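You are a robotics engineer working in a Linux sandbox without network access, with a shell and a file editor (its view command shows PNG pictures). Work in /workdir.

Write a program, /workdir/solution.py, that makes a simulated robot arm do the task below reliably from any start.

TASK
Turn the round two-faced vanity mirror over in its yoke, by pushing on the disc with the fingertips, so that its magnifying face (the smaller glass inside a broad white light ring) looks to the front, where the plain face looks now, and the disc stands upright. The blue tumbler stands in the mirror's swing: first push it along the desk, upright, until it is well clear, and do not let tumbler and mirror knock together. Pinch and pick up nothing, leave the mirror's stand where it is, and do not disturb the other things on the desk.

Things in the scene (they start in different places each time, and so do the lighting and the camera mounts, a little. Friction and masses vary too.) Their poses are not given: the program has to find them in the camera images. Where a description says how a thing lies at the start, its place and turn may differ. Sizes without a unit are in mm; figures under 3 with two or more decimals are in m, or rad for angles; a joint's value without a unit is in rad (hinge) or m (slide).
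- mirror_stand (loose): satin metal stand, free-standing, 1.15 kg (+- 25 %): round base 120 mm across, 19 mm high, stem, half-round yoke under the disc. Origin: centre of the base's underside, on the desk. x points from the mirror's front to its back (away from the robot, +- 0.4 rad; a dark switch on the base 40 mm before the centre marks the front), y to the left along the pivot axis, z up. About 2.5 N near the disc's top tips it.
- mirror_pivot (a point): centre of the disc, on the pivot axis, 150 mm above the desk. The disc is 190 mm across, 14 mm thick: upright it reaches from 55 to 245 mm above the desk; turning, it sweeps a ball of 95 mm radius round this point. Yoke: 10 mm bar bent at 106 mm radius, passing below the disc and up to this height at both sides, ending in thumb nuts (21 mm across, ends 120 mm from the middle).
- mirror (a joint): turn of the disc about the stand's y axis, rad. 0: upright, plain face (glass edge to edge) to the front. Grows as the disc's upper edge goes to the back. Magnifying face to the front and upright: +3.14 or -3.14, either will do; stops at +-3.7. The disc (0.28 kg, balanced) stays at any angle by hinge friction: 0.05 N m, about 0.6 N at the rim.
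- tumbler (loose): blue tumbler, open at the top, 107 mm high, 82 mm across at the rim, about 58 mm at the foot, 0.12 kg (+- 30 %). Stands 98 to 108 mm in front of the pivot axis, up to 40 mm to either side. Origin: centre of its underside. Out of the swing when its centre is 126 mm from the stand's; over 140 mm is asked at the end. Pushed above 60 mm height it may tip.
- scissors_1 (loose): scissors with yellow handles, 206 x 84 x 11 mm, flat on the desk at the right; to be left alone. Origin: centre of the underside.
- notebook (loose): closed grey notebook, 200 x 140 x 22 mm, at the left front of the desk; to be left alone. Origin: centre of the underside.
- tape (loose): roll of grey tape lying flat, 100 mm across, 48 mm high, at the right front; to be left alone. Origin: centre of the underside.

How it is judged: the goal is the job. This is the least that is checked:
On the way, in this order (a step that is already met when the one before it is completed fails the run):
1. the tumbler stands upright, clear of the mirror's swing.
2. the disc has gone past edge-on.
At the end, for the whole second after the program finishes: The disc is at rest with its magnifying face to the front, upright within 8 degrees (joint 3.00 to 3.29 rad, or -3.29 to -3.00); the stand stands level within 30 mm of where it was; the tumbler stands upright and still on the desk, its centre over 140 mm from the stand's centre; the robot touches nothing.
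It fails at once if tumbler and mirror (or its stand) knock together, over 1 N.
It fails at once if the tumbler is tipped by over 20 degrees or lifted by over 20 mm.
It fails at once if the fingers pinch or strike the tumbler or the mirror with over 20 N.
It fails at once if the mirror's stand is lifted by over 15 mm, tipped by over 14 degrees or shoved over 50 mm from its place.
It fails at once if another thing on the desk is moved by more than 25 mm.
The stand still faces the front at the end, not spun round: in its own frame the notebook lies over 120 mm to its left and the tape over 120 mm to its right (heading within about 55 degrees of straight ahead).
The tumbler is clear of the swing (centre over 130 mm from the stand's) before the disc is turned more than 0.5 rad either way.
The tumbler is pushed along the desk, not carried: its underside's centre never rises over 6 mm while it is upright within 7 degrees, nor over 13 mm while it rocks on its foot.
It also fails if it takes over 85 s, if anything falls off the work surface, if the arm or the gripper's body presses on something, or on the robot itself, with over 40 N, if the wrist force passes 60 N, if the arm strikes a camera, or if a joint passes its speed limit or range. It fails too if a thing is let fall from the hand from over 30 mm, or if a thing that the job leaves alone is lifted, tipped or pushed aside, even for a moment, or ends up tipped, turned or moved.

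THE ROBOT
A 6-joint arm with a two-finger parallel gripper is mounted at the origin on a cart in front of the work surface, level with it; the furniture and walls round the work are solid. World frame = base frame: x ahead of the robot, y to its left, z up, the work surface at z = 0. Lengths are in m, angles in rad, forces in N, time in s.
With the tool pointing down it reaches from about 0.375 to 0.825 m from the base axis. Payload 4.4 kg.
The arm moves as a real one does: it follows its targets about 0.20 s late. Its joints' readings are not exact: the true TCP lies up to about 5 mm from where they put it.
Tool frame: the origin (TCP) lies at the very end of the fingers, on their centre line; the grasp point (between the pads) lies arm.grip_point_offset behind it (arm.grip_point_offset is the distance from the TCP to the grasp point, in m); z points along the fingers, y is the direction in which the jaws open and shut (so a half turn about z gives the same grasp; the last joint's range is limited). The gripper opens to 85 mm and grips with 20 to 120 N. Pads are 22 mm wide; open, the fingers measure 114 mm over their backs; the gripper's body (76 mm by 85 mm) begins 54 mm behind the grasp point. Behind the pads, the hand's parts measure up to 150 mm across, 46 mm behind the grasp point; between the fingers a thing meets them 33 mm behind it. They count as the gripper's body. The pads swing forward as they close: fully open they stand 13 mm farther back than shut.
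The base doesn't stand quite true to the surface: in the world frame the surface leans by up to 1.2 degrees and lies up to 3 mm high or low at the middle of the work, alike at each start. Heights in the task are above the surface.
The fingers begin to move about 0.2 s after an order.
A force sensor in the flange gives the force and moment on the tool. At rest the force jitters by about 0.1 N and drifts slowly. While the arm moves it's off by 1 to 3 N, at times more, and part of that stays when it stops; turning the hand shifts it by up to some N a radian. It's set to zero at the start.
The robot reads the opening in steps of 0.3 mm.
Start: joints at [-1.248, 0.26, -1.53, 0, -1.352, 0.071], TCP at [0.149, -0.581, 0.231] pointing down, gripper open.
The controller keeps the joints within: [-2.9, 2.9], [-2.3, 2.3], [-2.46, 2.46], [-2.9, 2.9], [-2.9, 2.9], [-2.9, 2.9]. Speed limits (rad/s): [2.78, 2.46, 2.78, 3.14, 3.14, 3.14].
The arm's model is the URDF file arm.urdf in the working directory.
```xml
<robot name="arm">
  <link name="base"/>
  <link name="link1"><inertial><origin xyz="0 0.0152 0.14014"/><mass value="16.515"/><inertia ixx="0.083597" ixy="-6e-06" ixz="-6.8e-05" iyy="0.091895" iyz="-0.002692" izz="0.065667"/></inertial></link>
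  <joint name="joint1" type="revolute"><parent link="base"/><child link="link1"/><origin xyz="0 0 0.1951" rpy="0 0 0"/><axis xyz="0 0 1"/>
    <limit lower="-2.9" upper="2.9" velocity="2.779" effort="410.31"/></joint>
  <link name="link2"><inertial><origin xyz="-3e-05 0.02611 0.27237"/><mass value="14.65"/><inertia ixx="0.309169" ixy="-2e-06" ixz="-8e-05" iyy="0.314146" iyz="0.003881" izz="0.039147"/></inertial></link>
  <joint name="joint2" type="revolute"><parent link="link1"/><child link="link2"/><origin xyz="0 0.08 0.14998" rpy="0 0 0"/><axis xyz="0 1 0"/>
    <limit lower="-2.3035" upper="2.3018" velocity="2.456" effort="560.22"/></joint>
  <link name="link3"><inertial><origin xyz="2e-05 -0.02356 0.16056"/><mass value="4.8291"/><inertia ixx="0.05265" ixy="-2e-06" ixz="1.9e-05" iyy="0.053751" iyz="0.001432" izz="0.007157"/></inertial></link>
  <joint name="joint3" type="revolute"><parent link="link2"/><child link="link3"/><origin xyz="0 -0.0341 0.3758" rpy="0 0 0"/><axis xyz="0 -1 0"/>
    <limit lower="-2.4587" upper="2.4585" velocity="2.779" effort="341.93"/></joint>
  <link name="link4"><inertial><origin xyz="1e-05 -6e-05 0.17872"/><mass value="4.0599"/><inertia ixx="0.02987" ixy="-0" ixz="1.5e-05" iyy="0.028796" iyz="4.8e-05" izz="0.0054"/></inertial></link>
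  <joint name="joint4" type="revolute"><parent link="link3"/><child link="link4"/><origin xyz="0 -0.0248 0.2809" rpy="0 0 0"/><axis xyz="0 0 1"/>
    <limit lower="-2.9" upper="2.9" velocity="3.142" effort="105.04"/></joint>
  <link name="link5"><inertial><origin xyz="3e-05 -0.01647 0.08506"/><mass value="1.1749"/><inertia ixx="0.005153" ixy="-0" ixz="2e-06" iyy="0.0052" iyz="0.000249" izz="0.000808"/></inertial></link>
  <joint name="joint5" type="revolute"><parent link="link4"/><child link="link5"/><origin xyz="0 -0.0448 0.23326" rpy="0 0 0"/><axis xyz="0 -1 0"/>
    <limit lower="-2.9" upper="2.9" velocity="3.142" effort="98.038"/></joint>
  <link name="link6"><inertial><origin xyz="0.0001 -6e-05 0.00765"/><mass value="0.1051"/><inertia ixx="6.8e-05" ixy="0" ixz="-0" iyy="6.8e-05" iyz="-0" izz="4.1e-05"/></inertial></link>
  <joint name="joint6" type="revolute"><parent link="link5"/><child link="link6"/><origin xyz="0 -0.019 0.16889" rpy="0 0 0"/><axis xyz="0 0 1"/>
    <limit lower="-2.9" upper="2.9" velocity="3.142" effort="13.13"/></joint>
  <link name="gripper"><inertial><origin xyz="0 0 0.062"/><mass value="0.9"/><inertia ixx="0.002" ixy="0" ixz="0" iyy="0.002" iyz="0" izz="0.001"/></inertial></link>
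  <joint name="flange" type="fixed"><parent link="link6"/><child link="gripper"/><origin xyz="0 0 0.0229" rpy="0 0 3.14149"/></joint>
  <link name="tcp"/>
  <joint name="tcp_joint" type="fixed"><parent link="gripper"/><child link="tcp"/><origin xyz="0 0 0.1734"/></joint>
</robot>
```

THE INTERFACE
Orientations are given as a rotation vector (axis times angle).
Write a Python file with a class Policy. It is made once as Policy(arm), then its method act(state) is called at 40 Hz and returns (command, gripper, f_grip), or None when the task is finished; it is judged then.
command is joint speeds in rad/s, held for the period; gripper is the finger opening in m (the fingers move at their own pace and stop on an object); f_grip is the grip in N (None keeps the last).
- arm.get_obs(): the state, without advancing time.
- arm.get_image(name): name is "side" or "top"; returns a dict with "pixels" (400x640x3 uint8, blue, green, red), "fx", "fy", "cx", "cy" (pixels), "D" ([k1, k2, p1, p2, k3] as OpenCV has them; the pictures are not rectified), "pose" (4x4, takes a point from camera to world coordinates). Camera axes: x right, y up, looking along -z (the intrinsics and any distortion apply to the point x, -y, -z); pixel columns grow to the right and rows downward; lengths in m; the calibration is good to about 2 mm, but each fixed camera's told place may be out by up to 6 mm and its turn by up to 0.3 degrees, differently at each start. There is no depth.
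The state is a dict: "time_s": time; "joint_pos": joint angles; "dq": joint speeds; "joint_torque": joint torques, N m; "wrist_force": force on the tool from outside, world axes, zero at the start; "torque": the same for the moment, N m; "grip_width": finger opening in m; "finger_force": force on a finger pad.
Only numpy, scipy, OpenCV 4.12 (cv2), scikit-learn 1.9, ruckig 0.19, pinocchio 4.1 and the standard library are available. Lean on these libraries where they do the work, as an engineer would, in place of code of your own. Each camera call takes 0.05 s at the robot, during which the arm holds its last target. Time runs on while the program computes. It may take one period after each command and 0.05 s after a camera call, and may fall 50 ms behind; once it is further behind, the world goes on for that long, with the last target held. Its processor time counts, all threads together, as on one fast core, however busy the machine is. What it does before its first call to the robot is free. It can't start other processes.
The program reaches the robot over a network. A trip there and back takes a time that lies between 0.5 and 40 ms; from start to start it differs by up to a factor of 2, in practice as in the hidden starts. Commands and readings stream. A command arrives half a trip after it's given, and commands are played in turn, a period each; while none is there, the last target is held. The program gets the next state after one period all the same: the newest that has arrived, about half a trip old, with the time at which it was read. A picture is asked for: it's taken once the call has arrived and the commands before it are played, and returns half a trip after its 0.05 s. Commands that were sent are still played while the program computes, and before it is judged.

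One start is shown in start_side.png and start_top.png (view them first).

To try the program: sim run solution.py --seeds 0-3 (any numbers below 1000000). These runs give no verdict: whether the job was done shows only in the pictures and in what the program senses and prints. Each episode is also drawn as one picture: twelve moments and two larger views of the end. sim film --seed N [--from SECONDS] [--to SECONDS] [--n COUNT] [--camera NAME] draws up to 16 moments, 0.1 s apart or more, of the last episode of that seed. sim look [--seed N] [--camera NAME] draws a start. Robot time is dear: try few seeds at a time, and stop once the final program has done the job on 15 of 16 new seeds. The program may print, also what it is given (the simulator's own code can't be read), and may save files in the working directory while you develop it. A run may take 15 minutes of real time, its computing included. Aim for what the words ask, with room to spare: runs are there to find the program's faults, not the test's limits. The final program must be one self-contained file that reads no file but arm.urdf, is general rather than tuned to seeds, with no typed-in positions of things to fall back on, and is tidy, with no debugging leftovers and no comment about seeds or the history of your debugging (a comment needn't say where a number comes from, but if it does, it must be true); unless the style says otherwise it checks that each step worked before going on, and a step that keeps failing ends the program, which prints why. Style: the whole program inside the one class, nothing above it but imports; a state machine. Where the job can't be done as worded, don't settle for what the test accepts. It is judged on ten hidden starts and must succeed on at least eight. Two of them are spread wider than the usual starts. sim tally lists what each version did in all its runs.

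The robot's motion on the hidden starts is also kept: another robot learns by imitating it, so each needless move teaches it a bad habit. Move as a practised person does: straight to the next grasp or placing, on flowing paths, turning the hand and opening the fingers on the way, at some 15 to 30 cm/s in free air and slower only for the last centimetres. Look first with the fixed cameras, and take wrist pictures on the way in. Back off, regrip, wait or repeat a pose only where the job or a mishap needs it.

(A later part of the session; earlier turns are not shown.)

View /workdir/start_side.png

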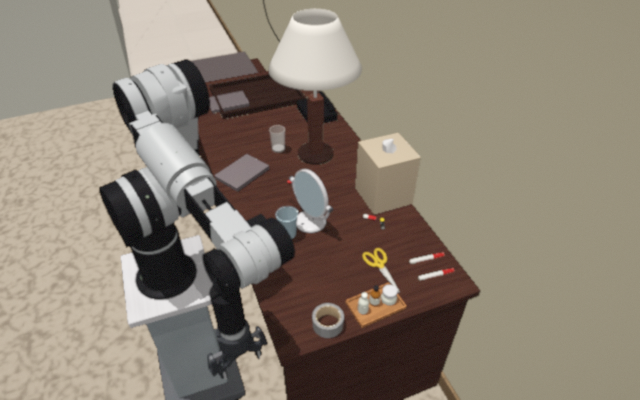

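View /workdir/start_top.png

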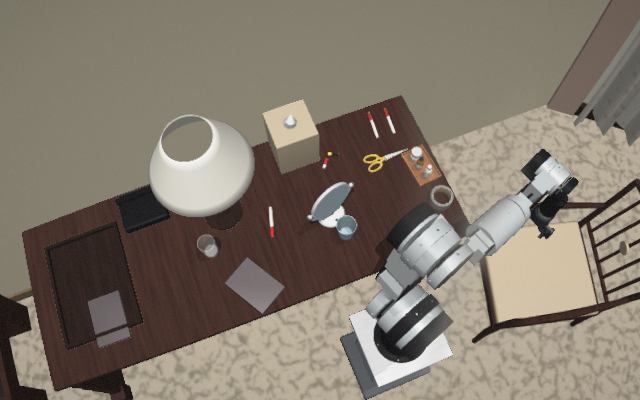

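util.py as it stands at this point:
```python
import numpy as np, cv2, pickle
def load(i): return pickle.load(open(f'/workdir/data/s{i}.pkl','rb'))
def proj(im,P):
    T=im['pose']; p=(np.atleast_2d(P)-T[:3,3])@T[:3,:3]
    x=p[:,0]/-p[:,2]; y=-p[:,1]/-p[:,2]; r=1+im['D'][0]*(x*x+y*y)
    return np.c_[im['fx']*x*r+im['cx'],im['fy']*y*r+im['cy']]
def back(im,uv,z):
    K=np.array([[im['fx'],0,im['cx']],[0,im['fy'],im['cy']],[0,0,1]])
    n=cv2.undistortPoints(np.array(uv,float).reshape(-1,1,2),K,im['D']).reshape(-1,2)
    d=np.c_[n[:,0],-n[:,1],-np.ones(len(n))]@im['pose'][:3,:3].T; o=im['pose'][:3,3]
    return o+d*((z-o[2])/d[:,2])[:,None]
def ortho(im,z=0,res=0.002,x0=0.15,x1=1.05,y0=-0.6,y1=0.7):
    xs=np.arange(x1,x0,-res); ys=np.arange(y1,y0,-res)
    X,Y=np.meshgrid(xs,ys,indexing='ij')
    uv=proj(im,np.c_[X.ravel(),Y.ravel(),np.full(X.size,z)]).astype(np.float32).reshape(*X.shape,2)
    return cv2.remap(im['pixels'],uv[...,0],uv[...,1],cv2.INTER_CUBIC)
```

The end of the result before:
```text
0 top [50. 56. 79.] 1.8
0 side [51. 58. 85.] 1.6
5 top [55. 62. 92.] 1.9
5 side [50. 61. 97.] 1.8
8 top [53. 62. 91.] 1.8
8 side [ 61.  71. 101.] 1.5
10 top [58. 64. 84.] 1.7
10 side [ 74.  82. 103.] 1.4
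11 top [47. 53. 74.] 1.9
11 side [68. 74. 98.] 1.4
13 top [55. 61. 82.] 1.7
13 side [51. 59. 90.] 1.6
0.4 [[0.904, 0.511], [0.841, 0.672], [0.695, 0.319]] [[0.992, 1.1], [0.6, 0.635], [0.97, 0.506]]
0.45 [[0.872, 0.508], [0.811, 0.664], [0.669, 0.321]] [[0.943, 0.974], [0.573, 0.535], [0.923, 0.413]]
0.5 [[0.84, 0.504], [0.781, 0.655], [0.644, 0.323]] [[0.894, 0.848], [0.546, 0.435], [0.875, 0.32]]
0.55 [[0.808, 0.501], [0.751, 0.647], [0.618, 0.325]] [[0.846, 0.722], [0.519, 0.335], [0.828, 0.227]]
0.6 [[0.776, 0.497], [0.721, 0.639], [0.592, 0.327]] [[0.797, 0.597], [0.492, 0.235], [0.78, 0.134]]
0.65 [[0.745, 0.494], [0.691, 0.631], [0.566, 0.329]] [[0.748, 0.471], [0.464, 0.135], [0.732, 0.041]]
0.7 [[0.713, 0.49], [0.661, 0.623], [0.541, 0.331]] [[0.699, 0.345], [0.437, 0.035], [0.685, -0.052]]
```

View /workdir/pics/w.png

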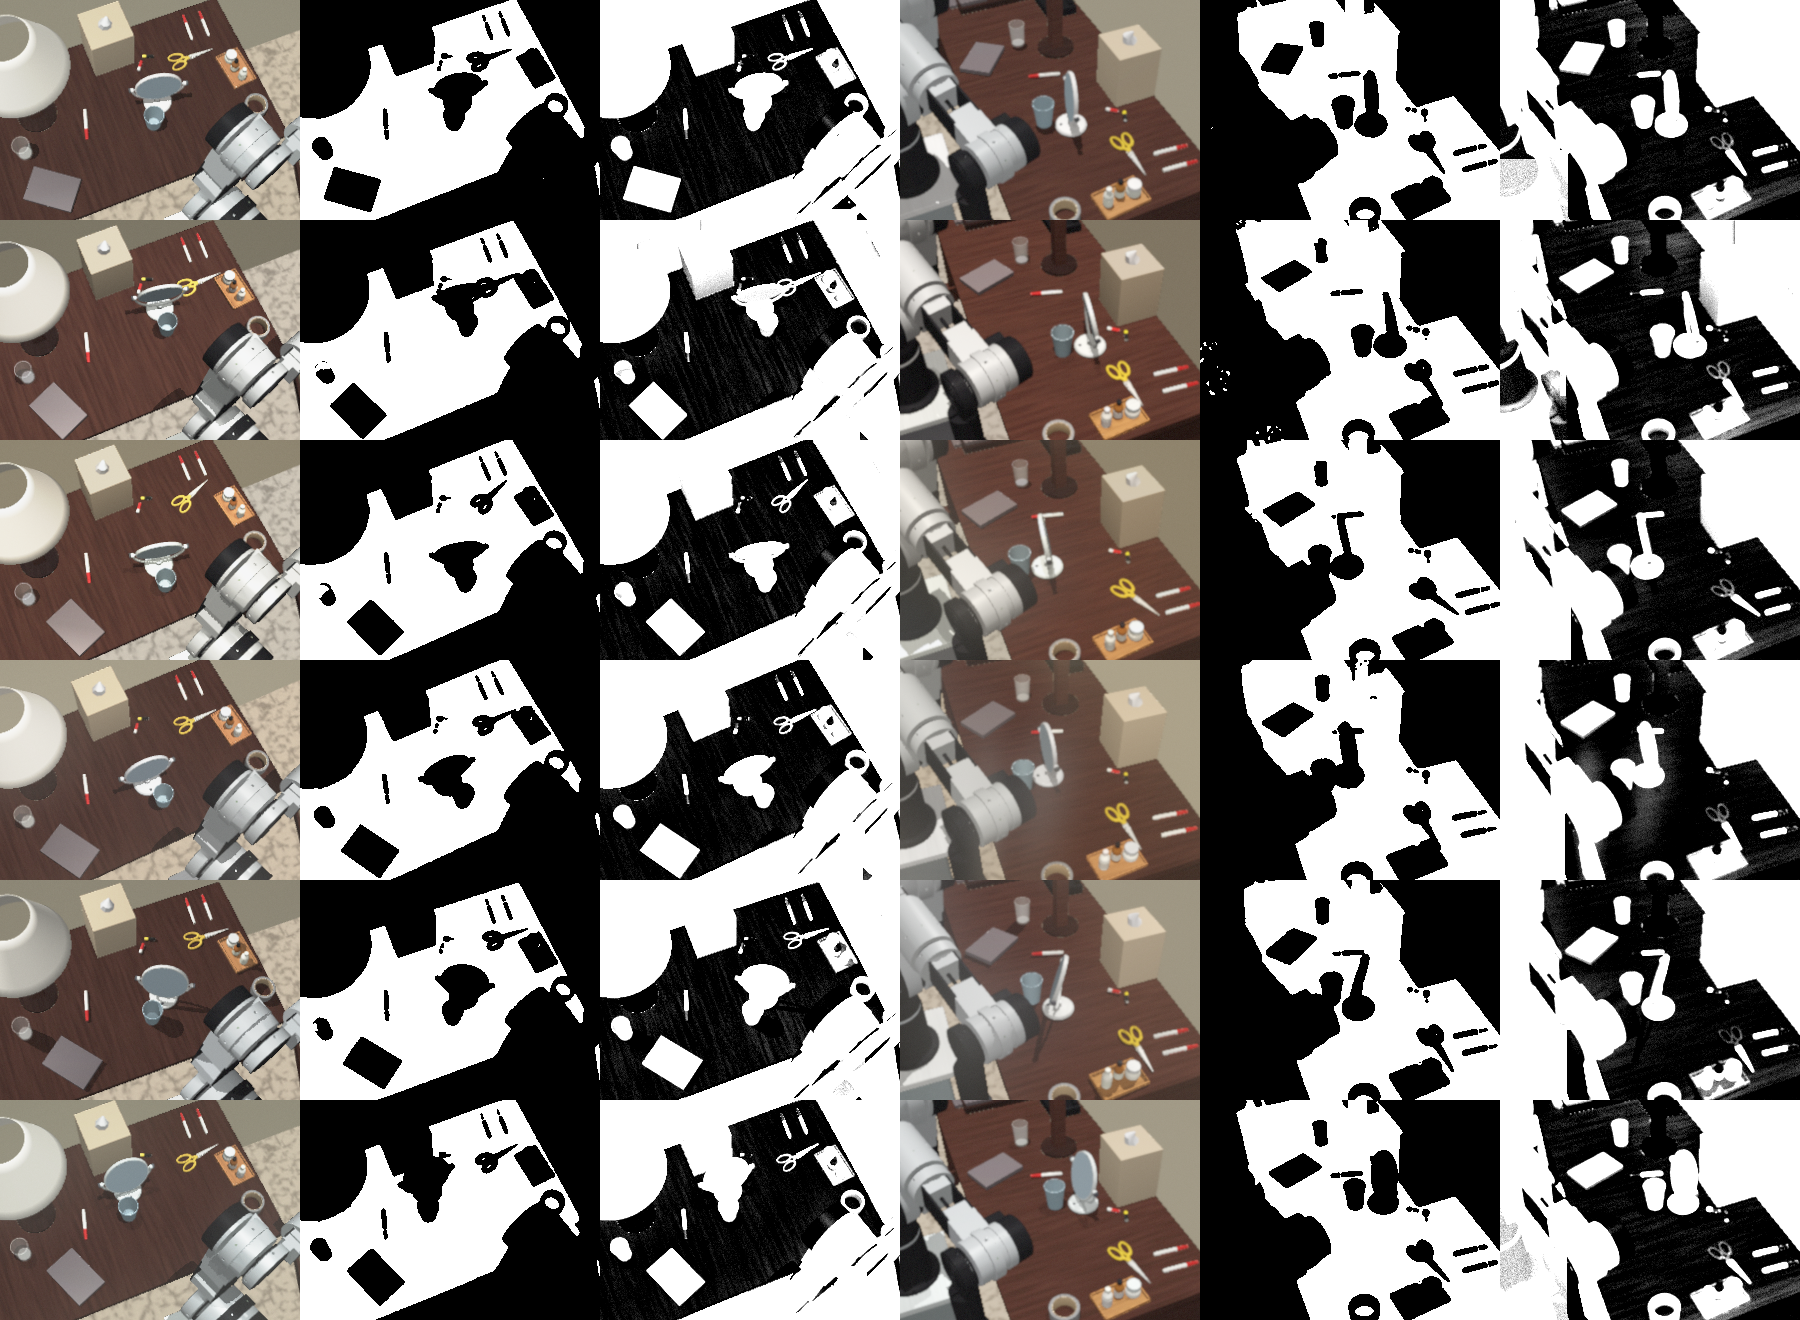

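```bash
cd /workdir; cat > solution.py <<'E'
import cv2
import numpy as np
import pinocchio as pin
from scipy.spatial.transform import Rotation, Slerp


class Policy:
    """Pushes the tumbler aside, then turns the vanity mirror over in one stroke.

    States: survey -> push_tumbler -> check_tumbler -> turn_disc -> check_disc
    -> done or failed. A state looks or plans, may queue a motion, and returns the
    next state, which runs once that motion has been played.

    Paths are laid out in the stand's frame: x to the back, y to the left, z up.
    """

    DT = 0.025
    CAMERAS = ("top", "side")

    # The things.
    PIVOT = np.array([0.0, 0.0, 0.150])
    DISC_R, DISC_HALF = 0.095, 0.007
    GLASS_R, LENS_R = 0.091, 0.066
    YOKE_R, BAR_R, NUT_R, NUT_END = 0.106, 0.005, 0.0105, 0.120
    BASE_R, BASE_H = 0.060, 0.019
    CUP_FOOT_R, CUP_RIM_R, CUP_H = 0.029, 0.041, 0.107

    # The scene vector: the stand's place as each camera sees it (their told poses
    # disagree), its heading, the disc's angle, the tumbler in the stand's frame.
    PLACE = {"top": [0, 1], "side": [2, 3]}
    HEADING, ANGLE, CUP = 4, 5, [6, 7]
    FIT_STEP = np.array([0.0015, 0.0015, 0.0015, 0.0015, 0.02, 0.025, 0.0015, 0.0015])
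    BASE, METAL, RIM, RING, GLASS, CUP_WALL, CUP_LIP, CUP_INSIDE = range(1, 9)
    SUPERSAMPLE = 3

    # Pushing the tumbler: the part-open fingers form a notch that centres it.
    PUSH_OPENING = 0.044
    PUSH_HEIGHT = 0.032
    PUSH_TILT = np.radians(45)      # keeps the gripper's body off the overhanging rim
    PUSH_LEAD = 0.032               # TCP to the centre of the tumbler seated in the notch
    PUSH_BIAS = 0.006               # aim in front, so that centring acts away from the stand
    PUSH_SLANT = 0.17               # drift to the front per unit of sideways travel
    CUP_CLEAR = 0.152               # least distance from the stand that counts as well clear

    # Turning the disc with the shut fingertips.
    TIP_HALF = 0.011
    STANDOFF = 0.022
    LEVER = (0.066, 0.074)          # contact radius at the start and the end of the turn
    END_TILT = np.radians(30)       # keeps the gripper's body off the upright disc
    ANGLE_TOLERANCE = np.radians(4.5)

    FAST, MEDIUM, SLOW = 0.28, 0.16, 0.07
    TURN_RATE = 1.2
    MAX_FORCE = 20.0
    MAX_TRIES = 3

    def __init__(self, arm):
        cv2.setNumThreads(1)
        self.arm = arm
        self.model = pin.buildModelFromUrdf("arm.urdf")
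        self.data = self.model.createData()
        self.tcp = self.model.getFrameId("tcp")
        self.joint_limit = np.array([2.9, 2.3, 2.46, 2.9, 2.9, 2.9])
        self.state = "survey"
        self.tries = {}
        self.queue = []
        self.obs = None
        self.target = None              # joint target that the commands so far add up to
        self.opening = 0.085
        self.scene = None
        self.correction = np.zeros(2)   # stand's place for the arm minus that in the pictures
        self.free_desk = None
        self.seated_x = None            # stand-frame x at which the notch left the tumbler
        self.hooked = False

    def act(self, state):
        self.obs = state
        if self.target is None:
            self.target = np.array(state["joint_pos"], float)
        if np.linalg.norm(state["wrist_force"]) > self.MAX_FORCE:
            self.queue, self.state = [], self.fail("the hand ran into something")
        while not self.queue:
            if self.state in ("done", "failed"):
                return None
            self.tries[self.state] = self.tries.get(self.state, 0) + 1
            self.state = getattr(self, self.state)()
        q, self.opening = self.queue.pop(0)
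        command = (q - self.target) / self.DT
        self.target = q
        return command, self.opening, 20.0

    # ------------------------------------------------------------------ states

    def survey(self):
        views = self.look()
        self.scene = self.find_stand(views)
        self.crop(views)
        self.find_cup(views, [-0.103, 0.0], [0.03, 0.08])
        self.fit(views, range(8), 8)
        if min(self.support(views, [self.BASE, self.RIM, self.GLASS]),
               self.support(views, [self.CUP_WALL, self.CUP_INSIDE])) < 0.75:
            return self.retry("survey", "the mirror and the tumbler were not found")
        self.free_desk = self.map_desk(views)
        self.report("found")
        return "push_tumbler"

    def push_tumbler(self):
        """Push the tumbler to the side that costs least, and go on to behind the disc's top."""
        options = [self.push_option(side, reach, slant)
                   for side in (1, -1) for reach in (0.125, 0.150)
                   for slant in (self.PUSH_SLANT, 0.0)]
        for _, path, seated_x in sorted(filter(None, options), key=lambda option: option[0]):
            if self.follow(path):
                self.seated_x, self.hooked = seated_x, True
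                return "check_tumbler"
        return self.fail("there is no free and reachable way to push the tumbler")

    def check_tumbler(self):
        views = self.look()
        self.crop(views)
        expected = self.scene[self.CUP]
        self.find_cup(views, expected, [0.02, 0.02])
        self.fit(views, self.CUP, 4)
        self.report("pushed")
        if self.support(views, [self.CUP_WALL, self.CUP_INSIDE]) < 0.75:
            return self.fail("the tumbler is not seen standing on the desk")
        if np.linalg.norm(self.scene[self.CUP]) < self.CUP_CLEAR:
            return self.retry("push_tumbler", "the tumbler stays in the mirror's swing")
        return "turn_disc"

    def turn_disc(self):
        return "check_disc"

    def check_disc(self):
        return "done"

    def retry(self, state, why):
        return state if self.tries[state] < self.MAX_TRIES else self.fail(why)

    def fail(self, why):
        print(f"Giving up: {why}.")
        return "failed"

    def report(self, what):
        x, y = self.stand_pose()[1][:2]
        print(f"{self.obs['time_s']:5.1f} s {what}: stand ({x:.3f}, {y:.3f}) heading "
              f"{self.scene[self.HEADING]:.2f}, disc {self.scene[self.ANGLE]:.3f} rad, "
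              f"tumbler {np.round(self.scene[self.CUP], 3)} from the stand")

    def stand_pose(self):
        place = self.scene[:4].reshape(2, 2).mean(0) + self.correction
        return pin.utils.rotate("z", self.scene[self.HEADING]), np.r_[place, 0.0]

    # -------------------------------------------------------------- perception

    def look(self):
        """Take both pictures and split each into bare desk, things, and the robot's own arm."""
        views = [dict(self.arm.get_image(name), name=name) for name in self.CAMERAS]
        balls = self.arm_balls(self.arm.get_obs()["joint_pos"])
        for view in views:
            pixels = view["pixels"].astype(np.float32)
            b, g, r = cv2.split(cv2.GaussianBlur(pixels, (0, 0), 1.0))
            wood = (r - g > 0.1 * r) & (r - g > 1.5 * (g - b)) & (r < 2.2 * g)
            wood &= g < 2.0 * np.median(g[::4, ::4][wood[::4, ::4]])
            share = wood.astype(np.float32)
            desk = cv2.blur(pixels * share[..., None], (61, 61))
            desk /= cv2.blur(share, (61, 61))[..., None] + 1e-4
            seen = np.ones(wood.shape, np.uint8)
            for ball, (u, v) in zip(balls, self.project(view, balls[:, :3])):
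                radius = view["fx"] * ball[3] / self.depth(view, ball[:3])
                cv2.circle(seen, (int(u), int(v)), int(radius) + 2, 0, -1)
            view.update(pixels=pixels, wood=wood, desk=desk, seen=seen,
                        contrast=pixels[..., 0] - desk[..., 0])
        return views

    @staticmethod
    def depth(view, point):
        return (view["pose"][:3, 3] - point) @ view["pose"][:3, 2]

    @staticmethod
    def project(view, points):
        p = (points - view["pose"][:3, 3]) @ view["pose"][:3, :3]
        x, y = -p[..., 0] / p[..., 2], p[..., 1] / p[..., 2]
        k1, k2, p1, p2, k3 = view["D"]
        r2 = x * x + y * y
        gain = 1 + r2 * (k1 + r2 * (k2 + r2 * k3))
        u = x * gain + 2 * p1 * x * y + p2 * (r2 + 2 * x * x)
        v = y * gain + 2 * p2 * x * y + p1 * (r2 + 2 * y * y)
        return np.stack([view["fx"] * u + view["cx"], view["fy"] * v + view["cy"]], -1)

    def sample(self, view, picture, points):
        uv = np.rint(self.project(view, points)).astype(int)
        return picture[uv[..., 1].clip(0, picture.shape[0] - 1),
                       uv[..., 0].clip(0, picture.shape[1] - 1)]

    def as_seen(self, view, scene, points):
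        """Stand-frame points in the world as this camera has it."""
        rotation = pin.utils.rotate("z", scene[self.HEADING])
        return points @ rotation.T + np.r_[scene[self.PLACE[view["name"]]], 0.0]

    @staticmethod
    def circle(radius, z=0.0, count=24):
        t = np.arange(count) * 2 * np.pi / count
        return np.c_[radius * np.cos(t), radius * np.sin(t), np.full(count, z)]

    def crop(self, views):
        """Give each view a window round the mirror and the tumbler."""
        cup = np.r_[self.scene[self.CUP], 0.0]
        bounds = np.vstack([self.circle(0.10), self.circle(0.135, 0.15), self.circle(0.07, 0.25),
                            cup + self.circle(0.08), cup + self.circle(0.09, self.CUP_H)])
        for view in views:
            uv = self.project(view, self.as_seen(view, self.scene, bounds))
            size = view["wood"].shape[::-1]
            (u0, v0), (u1, v1) = np.clip([uv.min(0), uv.max(0)], 0, size).astype(int)
            view["window"] = np.s_[v0:v1, u0:u1]

    def shapes(self, view, scene):
        """The model as (label, convex point set) in painting order, far to near."""
        rotation = pin.utils.rotate("z", scene[self.HEADING])
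        eye = (view["pose"][:3, 3] - np.r_[scene[self.PLACE[view["name"]]], 0.0]) @ rotation
        unit = self.circle(1.0)
        tilt = pin.utils.rotate("y", scene[self.ANGLE])
        ring, back = unit[:, [2, 0, 1]] @ tilt.T, tilt[:, 0]
        magnifying = (eye - self.PIVOT) @ back > 0
        half = back * self.DISC_HALF * (1 if magnifying else -1)
        face, rim = self.PIVOT + half, self.DISC_R * ring
        disc = [(self.RIM, np.vstack([face + rim, self.PIVOT - half + rim]))]
        if magnifying:
            disc.append((self.RING, face + self.GLASS_R * ring))
        disc.append((self.GLASS, face + (self.LENS_R if magnifying else self.GLASS_R) * ring))
        foot = np.r_[scene[self.CUP], 0.0]
        top = foot + [0, 0, self.CUP_H]
        lip = top + self.CUP_RIM_R * unit
        parts = [(self.PIVOT, disc),
                 (top, [(self.CUP_WALL, np.vstack([foot + self.CUP_FOOT_R * unit, lip])),
                        (self.CUP_LIP, lip),
                        (self.CUP_INSIDE, top + (self.CUP_RIM_R - 0.004) * unit)])]
        cap = self.NUT_R * unit[::2, [0, 2, 1]]
        for side in (1, -1):
            ends = self.PIVOT + np.outer([side * 0.099, side * self.NUT_END], [0, 1, 0])
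            parts.append((ends[1], [(self.METAL, np.vstack([ends[0] + cap, ends[1] + cap]))]))
        parts.sort(key=lambda part: -np.linalg.norm(part[0] - eye))
        base = self.BASE_R * unit
        shapes = [(self.BASE, np.vstack([base, 0.95 * base + [0, 0, self.BASE_H - 0.004]]))]
        return shapes + [shape for _, part in parts for shape in part]

    def render(self, view, scene):
        """Label picture of the view's window, supersampled."""
        rows, cols = view["window"]
        s = self.SUPERSAMPLE
        labels = np.zeros(((rows.stop - rows.start) * s, (cols.stop - cols.start) * s), np.uint8)
        yoke = self.PIVOT - self.circle(self.YOKE_R)[:13, [2, 0, 1]]
        shapes = self.shapes(view, scene)
        points = np.vstack([yoke] + [shape for _, shape in shapes])
        uv = self.project(view, self.as_seen(view, scene, points)) - [cols.start, rows.start]
        uv = np.rint(((uv + 0.5) * s - 0.5) * 16).astype(np.int32)
        bar = 2 * self.BAR_R * s * view["fx"] / self.depth(view, self.as_seen(view, scene, self.PIVOT))
        start = len(yoke)
        for label, shape in shapes:
            cv2.fillConvexPoly(labels, cv2.convexHull(uv[start:start + len(shape)]), label, shift=4)
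            start += len(shape)
            if label == self.BASE:
                cv2.polylines(labels, [uv[:len(yoke)]], False, self.METAL, int(bar), shift=4)
        return labels

    def shrink(self, picture):
        s = 1 / self.SUPERSAMPLE
        small = cv2.resize(picture, None, fx=s, fy=s, interpolation=cv2.INTER_AREA)
        return cv2.GaussianBlur(small.astype(np.float32), (5, 5), 1.0)

    def find_stand(self, views):
        """Coarse search: places with a bright round base, then matching of the whole mirror."""
        grid = np.mgrid[0.3:0.85:0.01, -0.45:0.45:0.01, 0:1].reshape(3, -1).T[:, None]
        score = np.zeros(len(grid))
        for view in views:
            view["bright"] = np.clip(view["contrast"] / 110, 0, 1) * view["seen"]
            score += self.sample(view, view["bright"], grid + self.circle(0.04, self.BASE_H, 8)).mean(1)
            score += self.sample(view, view["wood"], grid + self.circle(0.085, 0.0, 12)).mean(1)
            score -= self.sample(view, view["wood"], grid + self.PIVOT)[:, 0]
        matches = []
        for _ in range(3):
            place = grid[score.argmax(), 0]
            score[np.linalg.norm(grid[:, 0] - place, axis=1) < 0.05] = -np.inf
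            matches.append(self.match_mirror(views, place, [0.0], [-0.25, 0.25]))
        place = np.r_[max(matches, key=lambda match: match[0])[1][:4].reshape(2, 2).mean(0), 0.0]
        return self.match_mirror(views, place, np.linspace(-0.6, 0.6, 9), np.linspace(-0.4, 0.4, 5))[1]

    def match_mirror(self, views, place, turns, angles):
        """Best correlation, and its scene, over headings (from the bearing) and disc angles."""
        bearing = np.arctan2(place[1], place[0])
        self.scene = np.r_[place[:2], place[:2], bearing, 0.0, -0.103, 0.0]
        self.crop(views)
        shade = np.zeros(256, np.uint8)
        shade[1:9] = [255, 200, 255, 255, 150, 130, 200, 150]
        slack, best = 7, (-np.inf, None)
        for turn in turns:
            for angle in angles:
                scene, total = self.scene.copy(), 0.0
                scene[[self.HEADING, self.ANGLE]] = bearing + turn, angle
                for view in views:
                    template = self.shrink(cv2.LUT(self.render(view, scene), shade))
                    fits = cv2.matchTemplate(view["bright"][view["window"]],
                                             template[slack:-slack, slack:-slack], cv2.TM_CCOEFF_NORMED)
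                    _, peak, _, at = cv2.minMaxLoc(fits)
                    uv = self.project(view, place + [[0, 0, 0], [0.01, 0, 0], [0, 0.01, 0]])
                    shift = np.linalg.solve((uv[1:] - uv[0]).T / 0.01, np.subtract(at, slack))
                    scene[self.PLACE[view["name"]]] += shift
                    total += peak
                best = max(best, (total, scene), key=lambda match: match[0])
        return best

    def find_cup(self, views, centre, spread):
        """Coarse search for the tumbler among what the mirror does not account for."""
        grid = np.mgrid[-spread[0]:spread[0]:0.004, -spread[1]:spread[1]:0.004, 0:1].reshape(3, -1).T
        grid += np.r_[centre, 0.0]
        body = np.vstack([self.circle(radius, z, 10) for radius, z in
                          ((0.026, 0.0), (0.032, 0.05), (0.038, self.CUP_H), (0.02, self.CUP_H))])
        score = np.zeros(len(grid))
        for view in views:
            evidence = np.clip(view["contrast"] / 20 - 1, -1, 1) * view["seen"]
            s = self.SUPERSAMPLE
            labels = self.render(view, np.r_[self.scene[:6], 1.0, 0.0])[s // 2::s, s // 2::s]
            evidence[view["window"]][cv2.dilate(labels, None) > 0] = 0.3
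            score += self.sample(view, evidence, self.as_seen(view, self.scene, grid[:, None] + body)).mean(1)
        self.scene[self.CUP] = grid[score.argmax(), :2]

    def compare(self, view, scene):
        """Fit a colour to each label; return colours, residual picture and robust weights."""
        window = view["window"]
        labels = self.render(view, scene)
        cover = np.stack([self.shrink(cv2.compare(labels, k, cv2.CMP_EQ)).ravel()
                          for k in range(1, 9)], 1) / 255
        desk = view["desk"][window].reshape(-1, 3)
        picture = cv2.GaussianBlur(view["pixels"][window], (5, 5), 0.75).reshape(-1, 3) - desk
        seen = view["seen"][window].ravel()
        weight = seen
        for _ in range(2):
            weighted = cover.T * weight
            colours = np.linalg.solve(weighted @ cover + 0.01 * np.eye(8), weighted @ picture)
            residual = picture - cover @ colours
            weight = seen / (1 + (residual ** 2).mean(1) / 20 ** 2)
        return colours, residual, weight

    def fit(self, views, free, rounds):
        """Refine the chosen scene entries by robust Gauss-Newton on the pixel colours."""
        free = list(free)
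        for _ in range(rounds):
            normal, gradient = np.eye(len(free)) * 300.0, np.zeros(len(free))
            for view in views:
                colours, residual, weight = self.compare(view, self.scene)
                shade = np.zeros(256, np.uint8)
                shade[:9] = np.clip(np.r_[0, colours[:, 0]] + 20, 0, 255)
                jacobian = np.zeros((len(free), len(weight)))
                for row, index in enumerate(free):
                    if index >= self.HEADING or index in self.PLACE[view["name"]]:
                        step = np.eye(8)[index] * self.FIT_STEP
                        ahead, behind = (self.shrink(cv2.LUT(self.render(view, self.scene + d), shade))
                                         for d in (step, -step))
                        jacobian[row] = (ahead - behind).ravel() / 2
                normal += (jacobian * weight) @ jacobian.T
                gradient += (jacobian * weight) @ residual[:, 0]
            move = np.clip(1.4 * np.linalg.solve(normal, gradient), -4, 4)
            self.scene[free] += move * self.FIT_STEP[free]
            if np.abs(move).max() < 0.15:
                break

    def support(self, views, parts):
        """Share of the visible pixels of these parts that do stand out from the desk."""
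        s, hits = self.SUPERSAMPLE, []
        for view in views:
            window = view["window"]
            labels = self.render(view, self.scene)[s // 2::s, s // 2::s]
            hits.append(view["contrast"][window][np.isin(labels, parts) & (view["seen"][window] > 0)] > 12)
        hits = np.concatenate(hits)
        return hits.mean() if len(hits) > 100 else 0.0

    def map_desk(self, views):
        return None

    # -------------------------------------------------------------- kinematics

    def arm_balls(self, q):
        """Balls (x, y, z, radius) that cover the arm and the hand."""
        pin.framesForwardKinematics(self.model, self.data, np.asarray(q, float))
        joints, tool = self.data.oMi, self.data.oMf[self.tcp]
        links = [(joints[2], [0, 0, 0], [0, 0, 0.376], 0.10),
                 (joints[3], [0, -0.06, 0], [0, 0.09, 0], 0.11),
                 (joints[4], [0, 0, -0.28], [0, 0, 0.2], 0.07),
                 (joints[5], [0, -0.02, 0], [0, 0.11, 0], 0.075),
                 (tool, [0, 0, -0.36], [0, 0, -0.10], 0.048),
                 (tool, [0, -0.035, -0.085], [0, 0.035, -0.085], 0.035),
                 (tool, [0, 0, -0.05], [0, 0, -0.01], 0.024)]
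        return np.vstack([np.c_[np.linspace(a, b, 7) @ frame.rotation.T + frame.translation,
                                np.full(7, radius)] for frame, a, b, radius in links])
E
cat > tp.py <<'E'
import sys,time
from util import *
from solution import Policy
class Arm:
    grip_point_offset=0.0187
    def __init__(s,d): s.d=d
    def get_image(s,n): return s.d[n][0]
    def get_obs(s): return s.d['st']
def overlay(p,views,k=3.5):
    out=[]
    for v in views:
        w=v['window']; lab=p.render(v,p.scene); im=cv2.resize(v['pixels'][w].astype(np.uint8),None,fx=3,fy=3,interpolation=cv2.INTER_CUBIC)
        e=(lab!=np.roll(lab,1,0))|(lab!=np.roll(lab,1,1)); im[e]=im[e]*0.5+np.array([0,127,0])
        im[cv2.resize(v['seen'][w],None,fx=3,fy=3,interpolation=0)==0,0]=200
        c=np.zeros((340,310,3),np.uint8); h,ww=min(340,im.shape[0]),min(310,im.shape[1]); c[:h,:ww]=im[:h,:ww]; out.append(c)
    return np.hstack(out)
if __name__=='__main__':
    T=[]
    for i in range(14):
        d=load(i); p=Policy(Arm(d)); p.obs=d['st']
        t0=time.process_time(); v=p.look(); t1=time.process_time()
        p.scene=p.find_stand(v); p.crop(v); p.find_cup(v,[-.103,0],[.03,.08]); s0=p.scene.copy(); t2=time.process_time()
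        p.fit(v,range(8),8); t3=time.process_time(); s=p.scene
        m=s[:4].reshape(2,2).mean(0)
        print(i,m.round(3),'d',((s[:2]-s[2:4])*1e3).round(0),'h-b %.2f'%(s[4]-np.arctan2(m[1],m[0])),s[4:].round(3),'mv',((s-s0)/p.FIT_STEP).round(0),'%.2f %.2f'%(p.support(v,[1,3,5]),p.support(v,[6,8])),'t %.2f %.2f %.2f'%(t1-t0,t2-t1,t3-t2))
        T.append(overlay(p,v))
    cv2.imwrite('pics/fit.png',np.vstack([np.hstack(T[i:i+3]) for i in (0,3,6,9)]))
E
OMP_NUM_THREADS=1 python tp.py
```

View /workdir/pics/fit.png

```text
0 [ 0.618 -0.005] d [ 5. -7.] h-b -0.22 [-0.233  0.076 -0.099  0.032] mv [-4. -1. -2. -4.  3.  3.  1.  5.] 1.00 1.00 t 0.02 0.09 0.06
1 [0.562 0.224] d [-7. 13.] h-b 0.55 [ 0.926  0.049 -0.106 -0.005] mv [-2.  0.  0. -2. -1.  2.  2. -3.] 1.00 1.00 t 0.03 0.08 0.04
2 [0.562 0.074] d [  1. -14.] h-b -0.06 [ 0.07  -0.073 -0.101  0.018] mv [ 1. -1. -2. -3.  4. -3. -0.  6.] 1.00 1.00 t 0.02 0.09 0.06
3 [ 0.66  -0.116] d [-2. -4.] h-b 0.03 [-0.14   0.15  -0.107 -0.006] mv [ 3.  2.  0.  2.  2. -2. -1.  1.] 1.00 1.00 t 0.01 0.09 0.06
4 [ 0.628 -0.09 ] d [-10.  -2.] h-b -0.33 [-0.473  0.228 -0.101 -0.009] mv [-2.  1.  1.  2. -2.  1.  2. -3.] 1.00 0.99 t 0.01 0.08 0.04
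5 [ 0.677 -0.041] d [ -6. -12.] h-b -0.15 [-0.209 -0.19  -0.109 -0.011] mv [-1.  3. -0.  3. -0.  0.  0. -5.] 1.00 0.99 t 0.01 0.09 0.04
6 [ 0.588 -0.12 ] d [ -4. -11.] h-b 0.22 [ 0.021  0.124 -0.098  0.01 ] mv [ 2.  2. -1.  1.  4. -3. -3.  4.] 1.00 1.00 t 0.01 0.09 0.06
7 [ 0.602 -0.044] d [11. -4.] h-b -0.71 [-0.78   0.192 -0.105  0.028] mv [-2. -3. -1. -3. -7. -0. -5. -8.] 1.00 0.99 t 0.02 0.09 0.07
8 [0.524 0.025] d [-3.  5.] h-b -0.30 [-0.249 -0.153 -0.097 -0.008] mv [-2.  3. -2. -3. -1.  2.  2. -3.] 1.00 1.00 t 0.01 0.09 0.06
9 [ 0.694 -0.146] d [14. -9.] h-b 0.19 [-0.015 -0.214 -0.102  0.032] mv [-0. -2. -0. -3.  2. -1. -1.  6.] 1.00 0.99 t 0.02 0.09 0.05
10 [0.548 0.071] d [ -1. -11.] h-b -0.18 [-0.055 -0.001 -0.103 -0.028] mv [ 1.  3. -2. -2. -2. -0. -1. -5.] 1.00 1.00 t 0.01 0.09 0.06
11 [ 0.558 -0.001] d [-12. -11.] h-b -0.52 [-0.527  0.247 -0.109  0.029] mv [-4. -1. -2. -0.  3.  2.  6.  6.] 1.00 1.00 t 0.01 0.09 0.08
12 [0.641 0.061] d [ 7. -2.] h-b -0.63 [-0.537  0.244 -0.105 -0.023] mv [-0.  3. -0. -0. -3.  2. -0. -7.] 1.00 1.00 t 0.02 0.09 0.05
13 [0.71  0.089] d [12. -5.] h-b -0.13 [-0.01   0.262 -0.108  0.035] mv [-1. -3.  2. -4.  8. -6.  1. 13.] 1.00 1.00 t 0.02 0.09 0.08
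```

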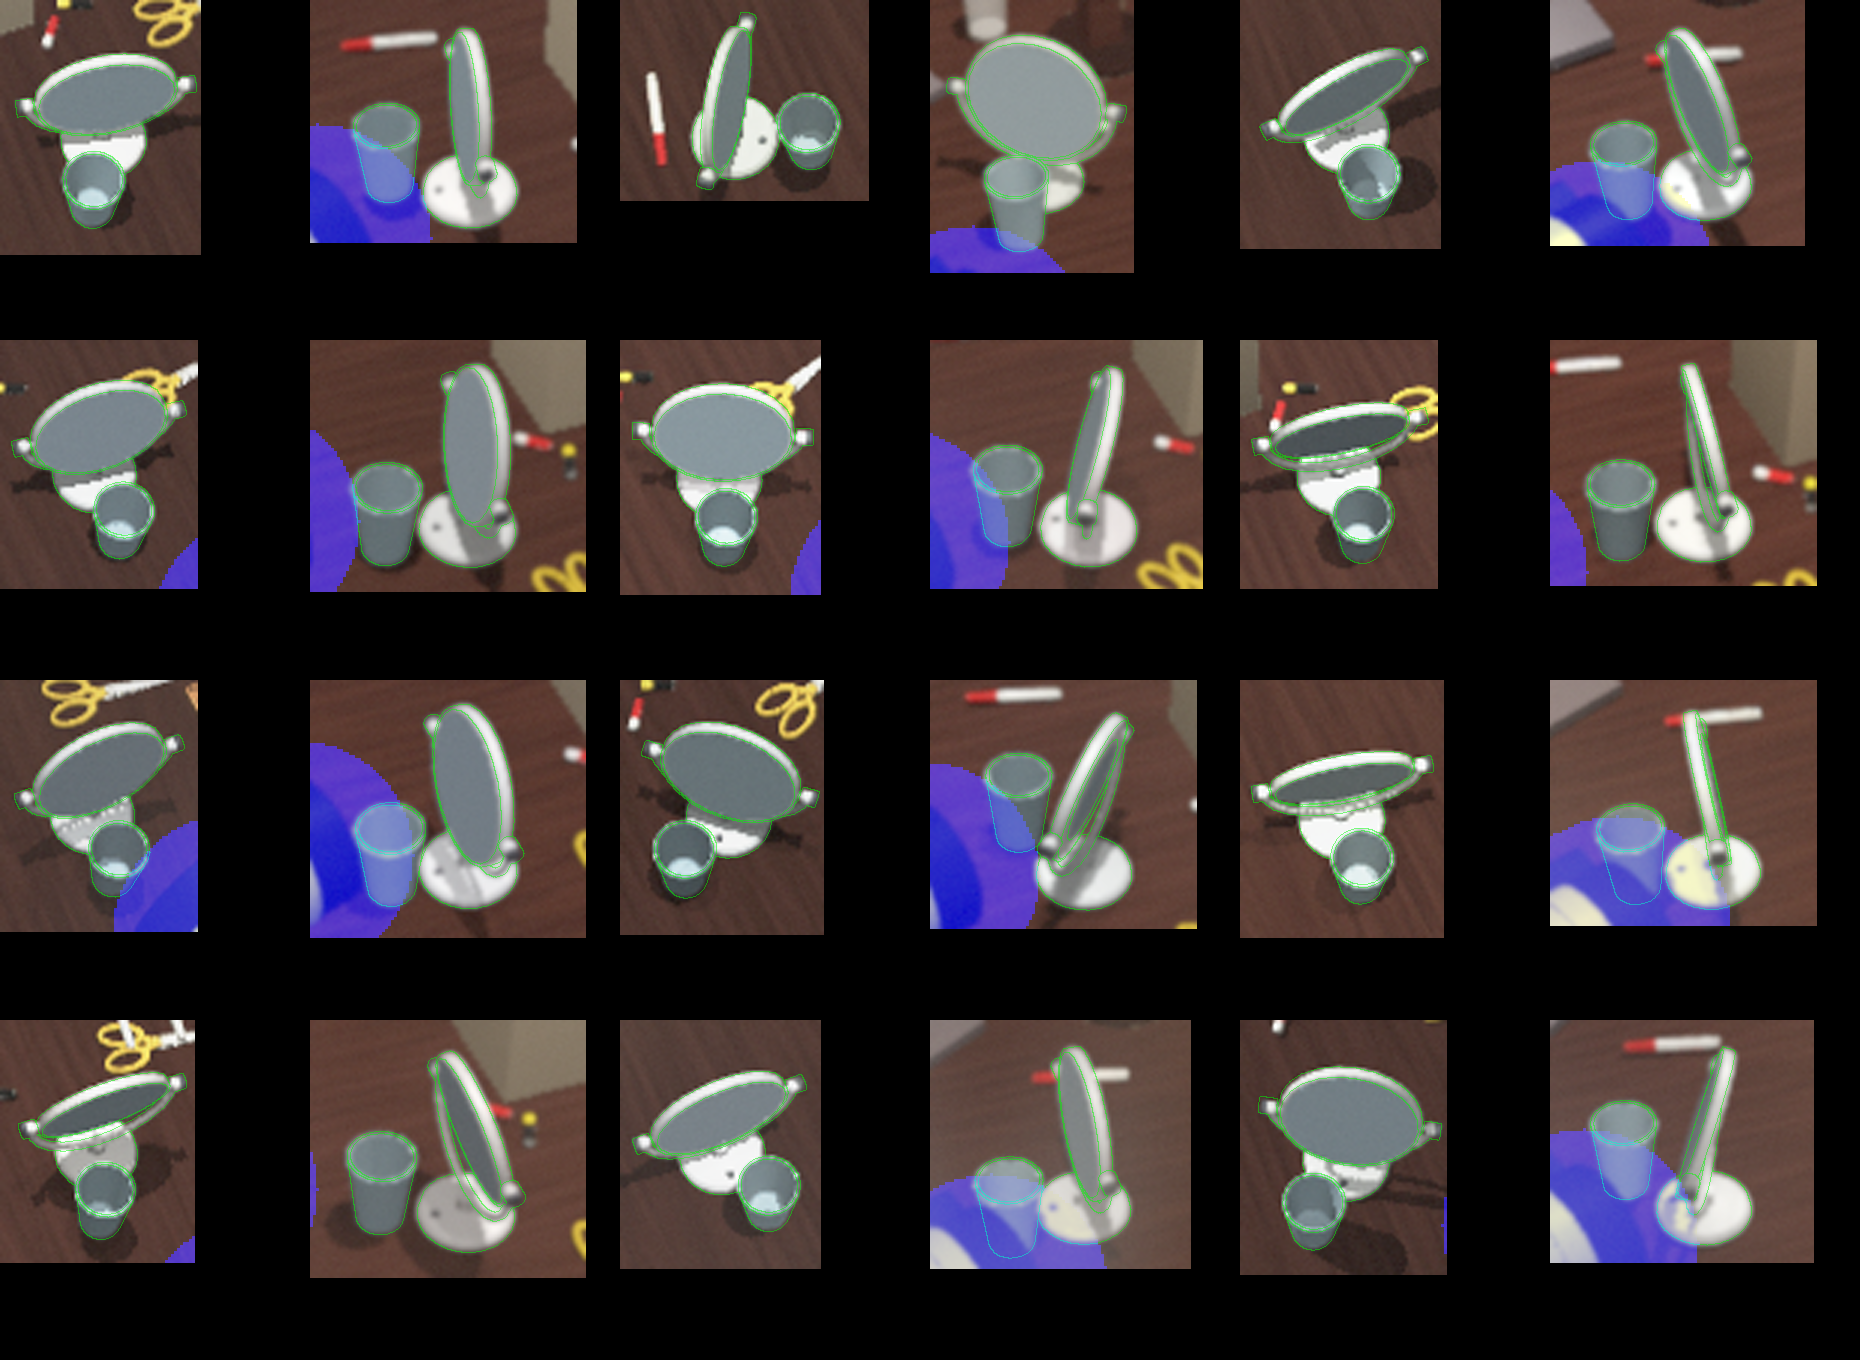

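```bash
cd /workdir; cat > tm.py <<'E'
from tp import *
import pinocchio as pin
d=load(0); p=Policy(Arm(d)); vs=p.look(); out=[]
for v,w in zip(vs,(np.s_[130:400,330:600],np.s_[40:400,70:340])):
    im=cv2.resize(v['pixels'].astype(np.uint8),None,fx=3,fy=3,interpolation=cv2.INTER_CUBIC)
    m=cv2.resize(v['seen'],None,fx=3,fy=3,interpolation=0); im[cv2.morphologyEx(m,cv2.MORPH_GRADIENT,np.ones((2,2)))>0]=(0,255,255)
    for j in range(1,7):
        M=p.data.oMi[j]
        for a,c in enumerate([(0,0,255),(0,255,0),(255,0,0)]):
            uv=p.project(v,np.array([M.translation,M.translation+0.1*M.rotation[:,a]]))*3+1
            cv2.line(im,tuple(uv[0].astype(int).tolist()),tuple(uv[1].astype(int).tolist()),c,1)
        cv2.putText(im,str(j),tuple(uv[0].astype(int).tolist()),0,.7,(255,0,255),2)
    c=np.zeros((1080,810,3),np.uint8); q=im[w[0].start*3:w[0].stop*3,w[1].start*3:w[1].stop*3]; c[:q.shape[0]]=q; out.append(c)
cv2.imwrite('pics/arm.png',np.hstack(out))
print(p.data.oMf[p.tcp])
E
python tm.py
```

View /workdir/pics/arm.png

```text
  R =
    0.249141    -0.968467 -0.000260505
   -0.968467    -0.249141   0.00102283
 -0.00105548 -2.53787e-06    -0.999999
  p =  0.149396 -0.580771  0.230727
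```

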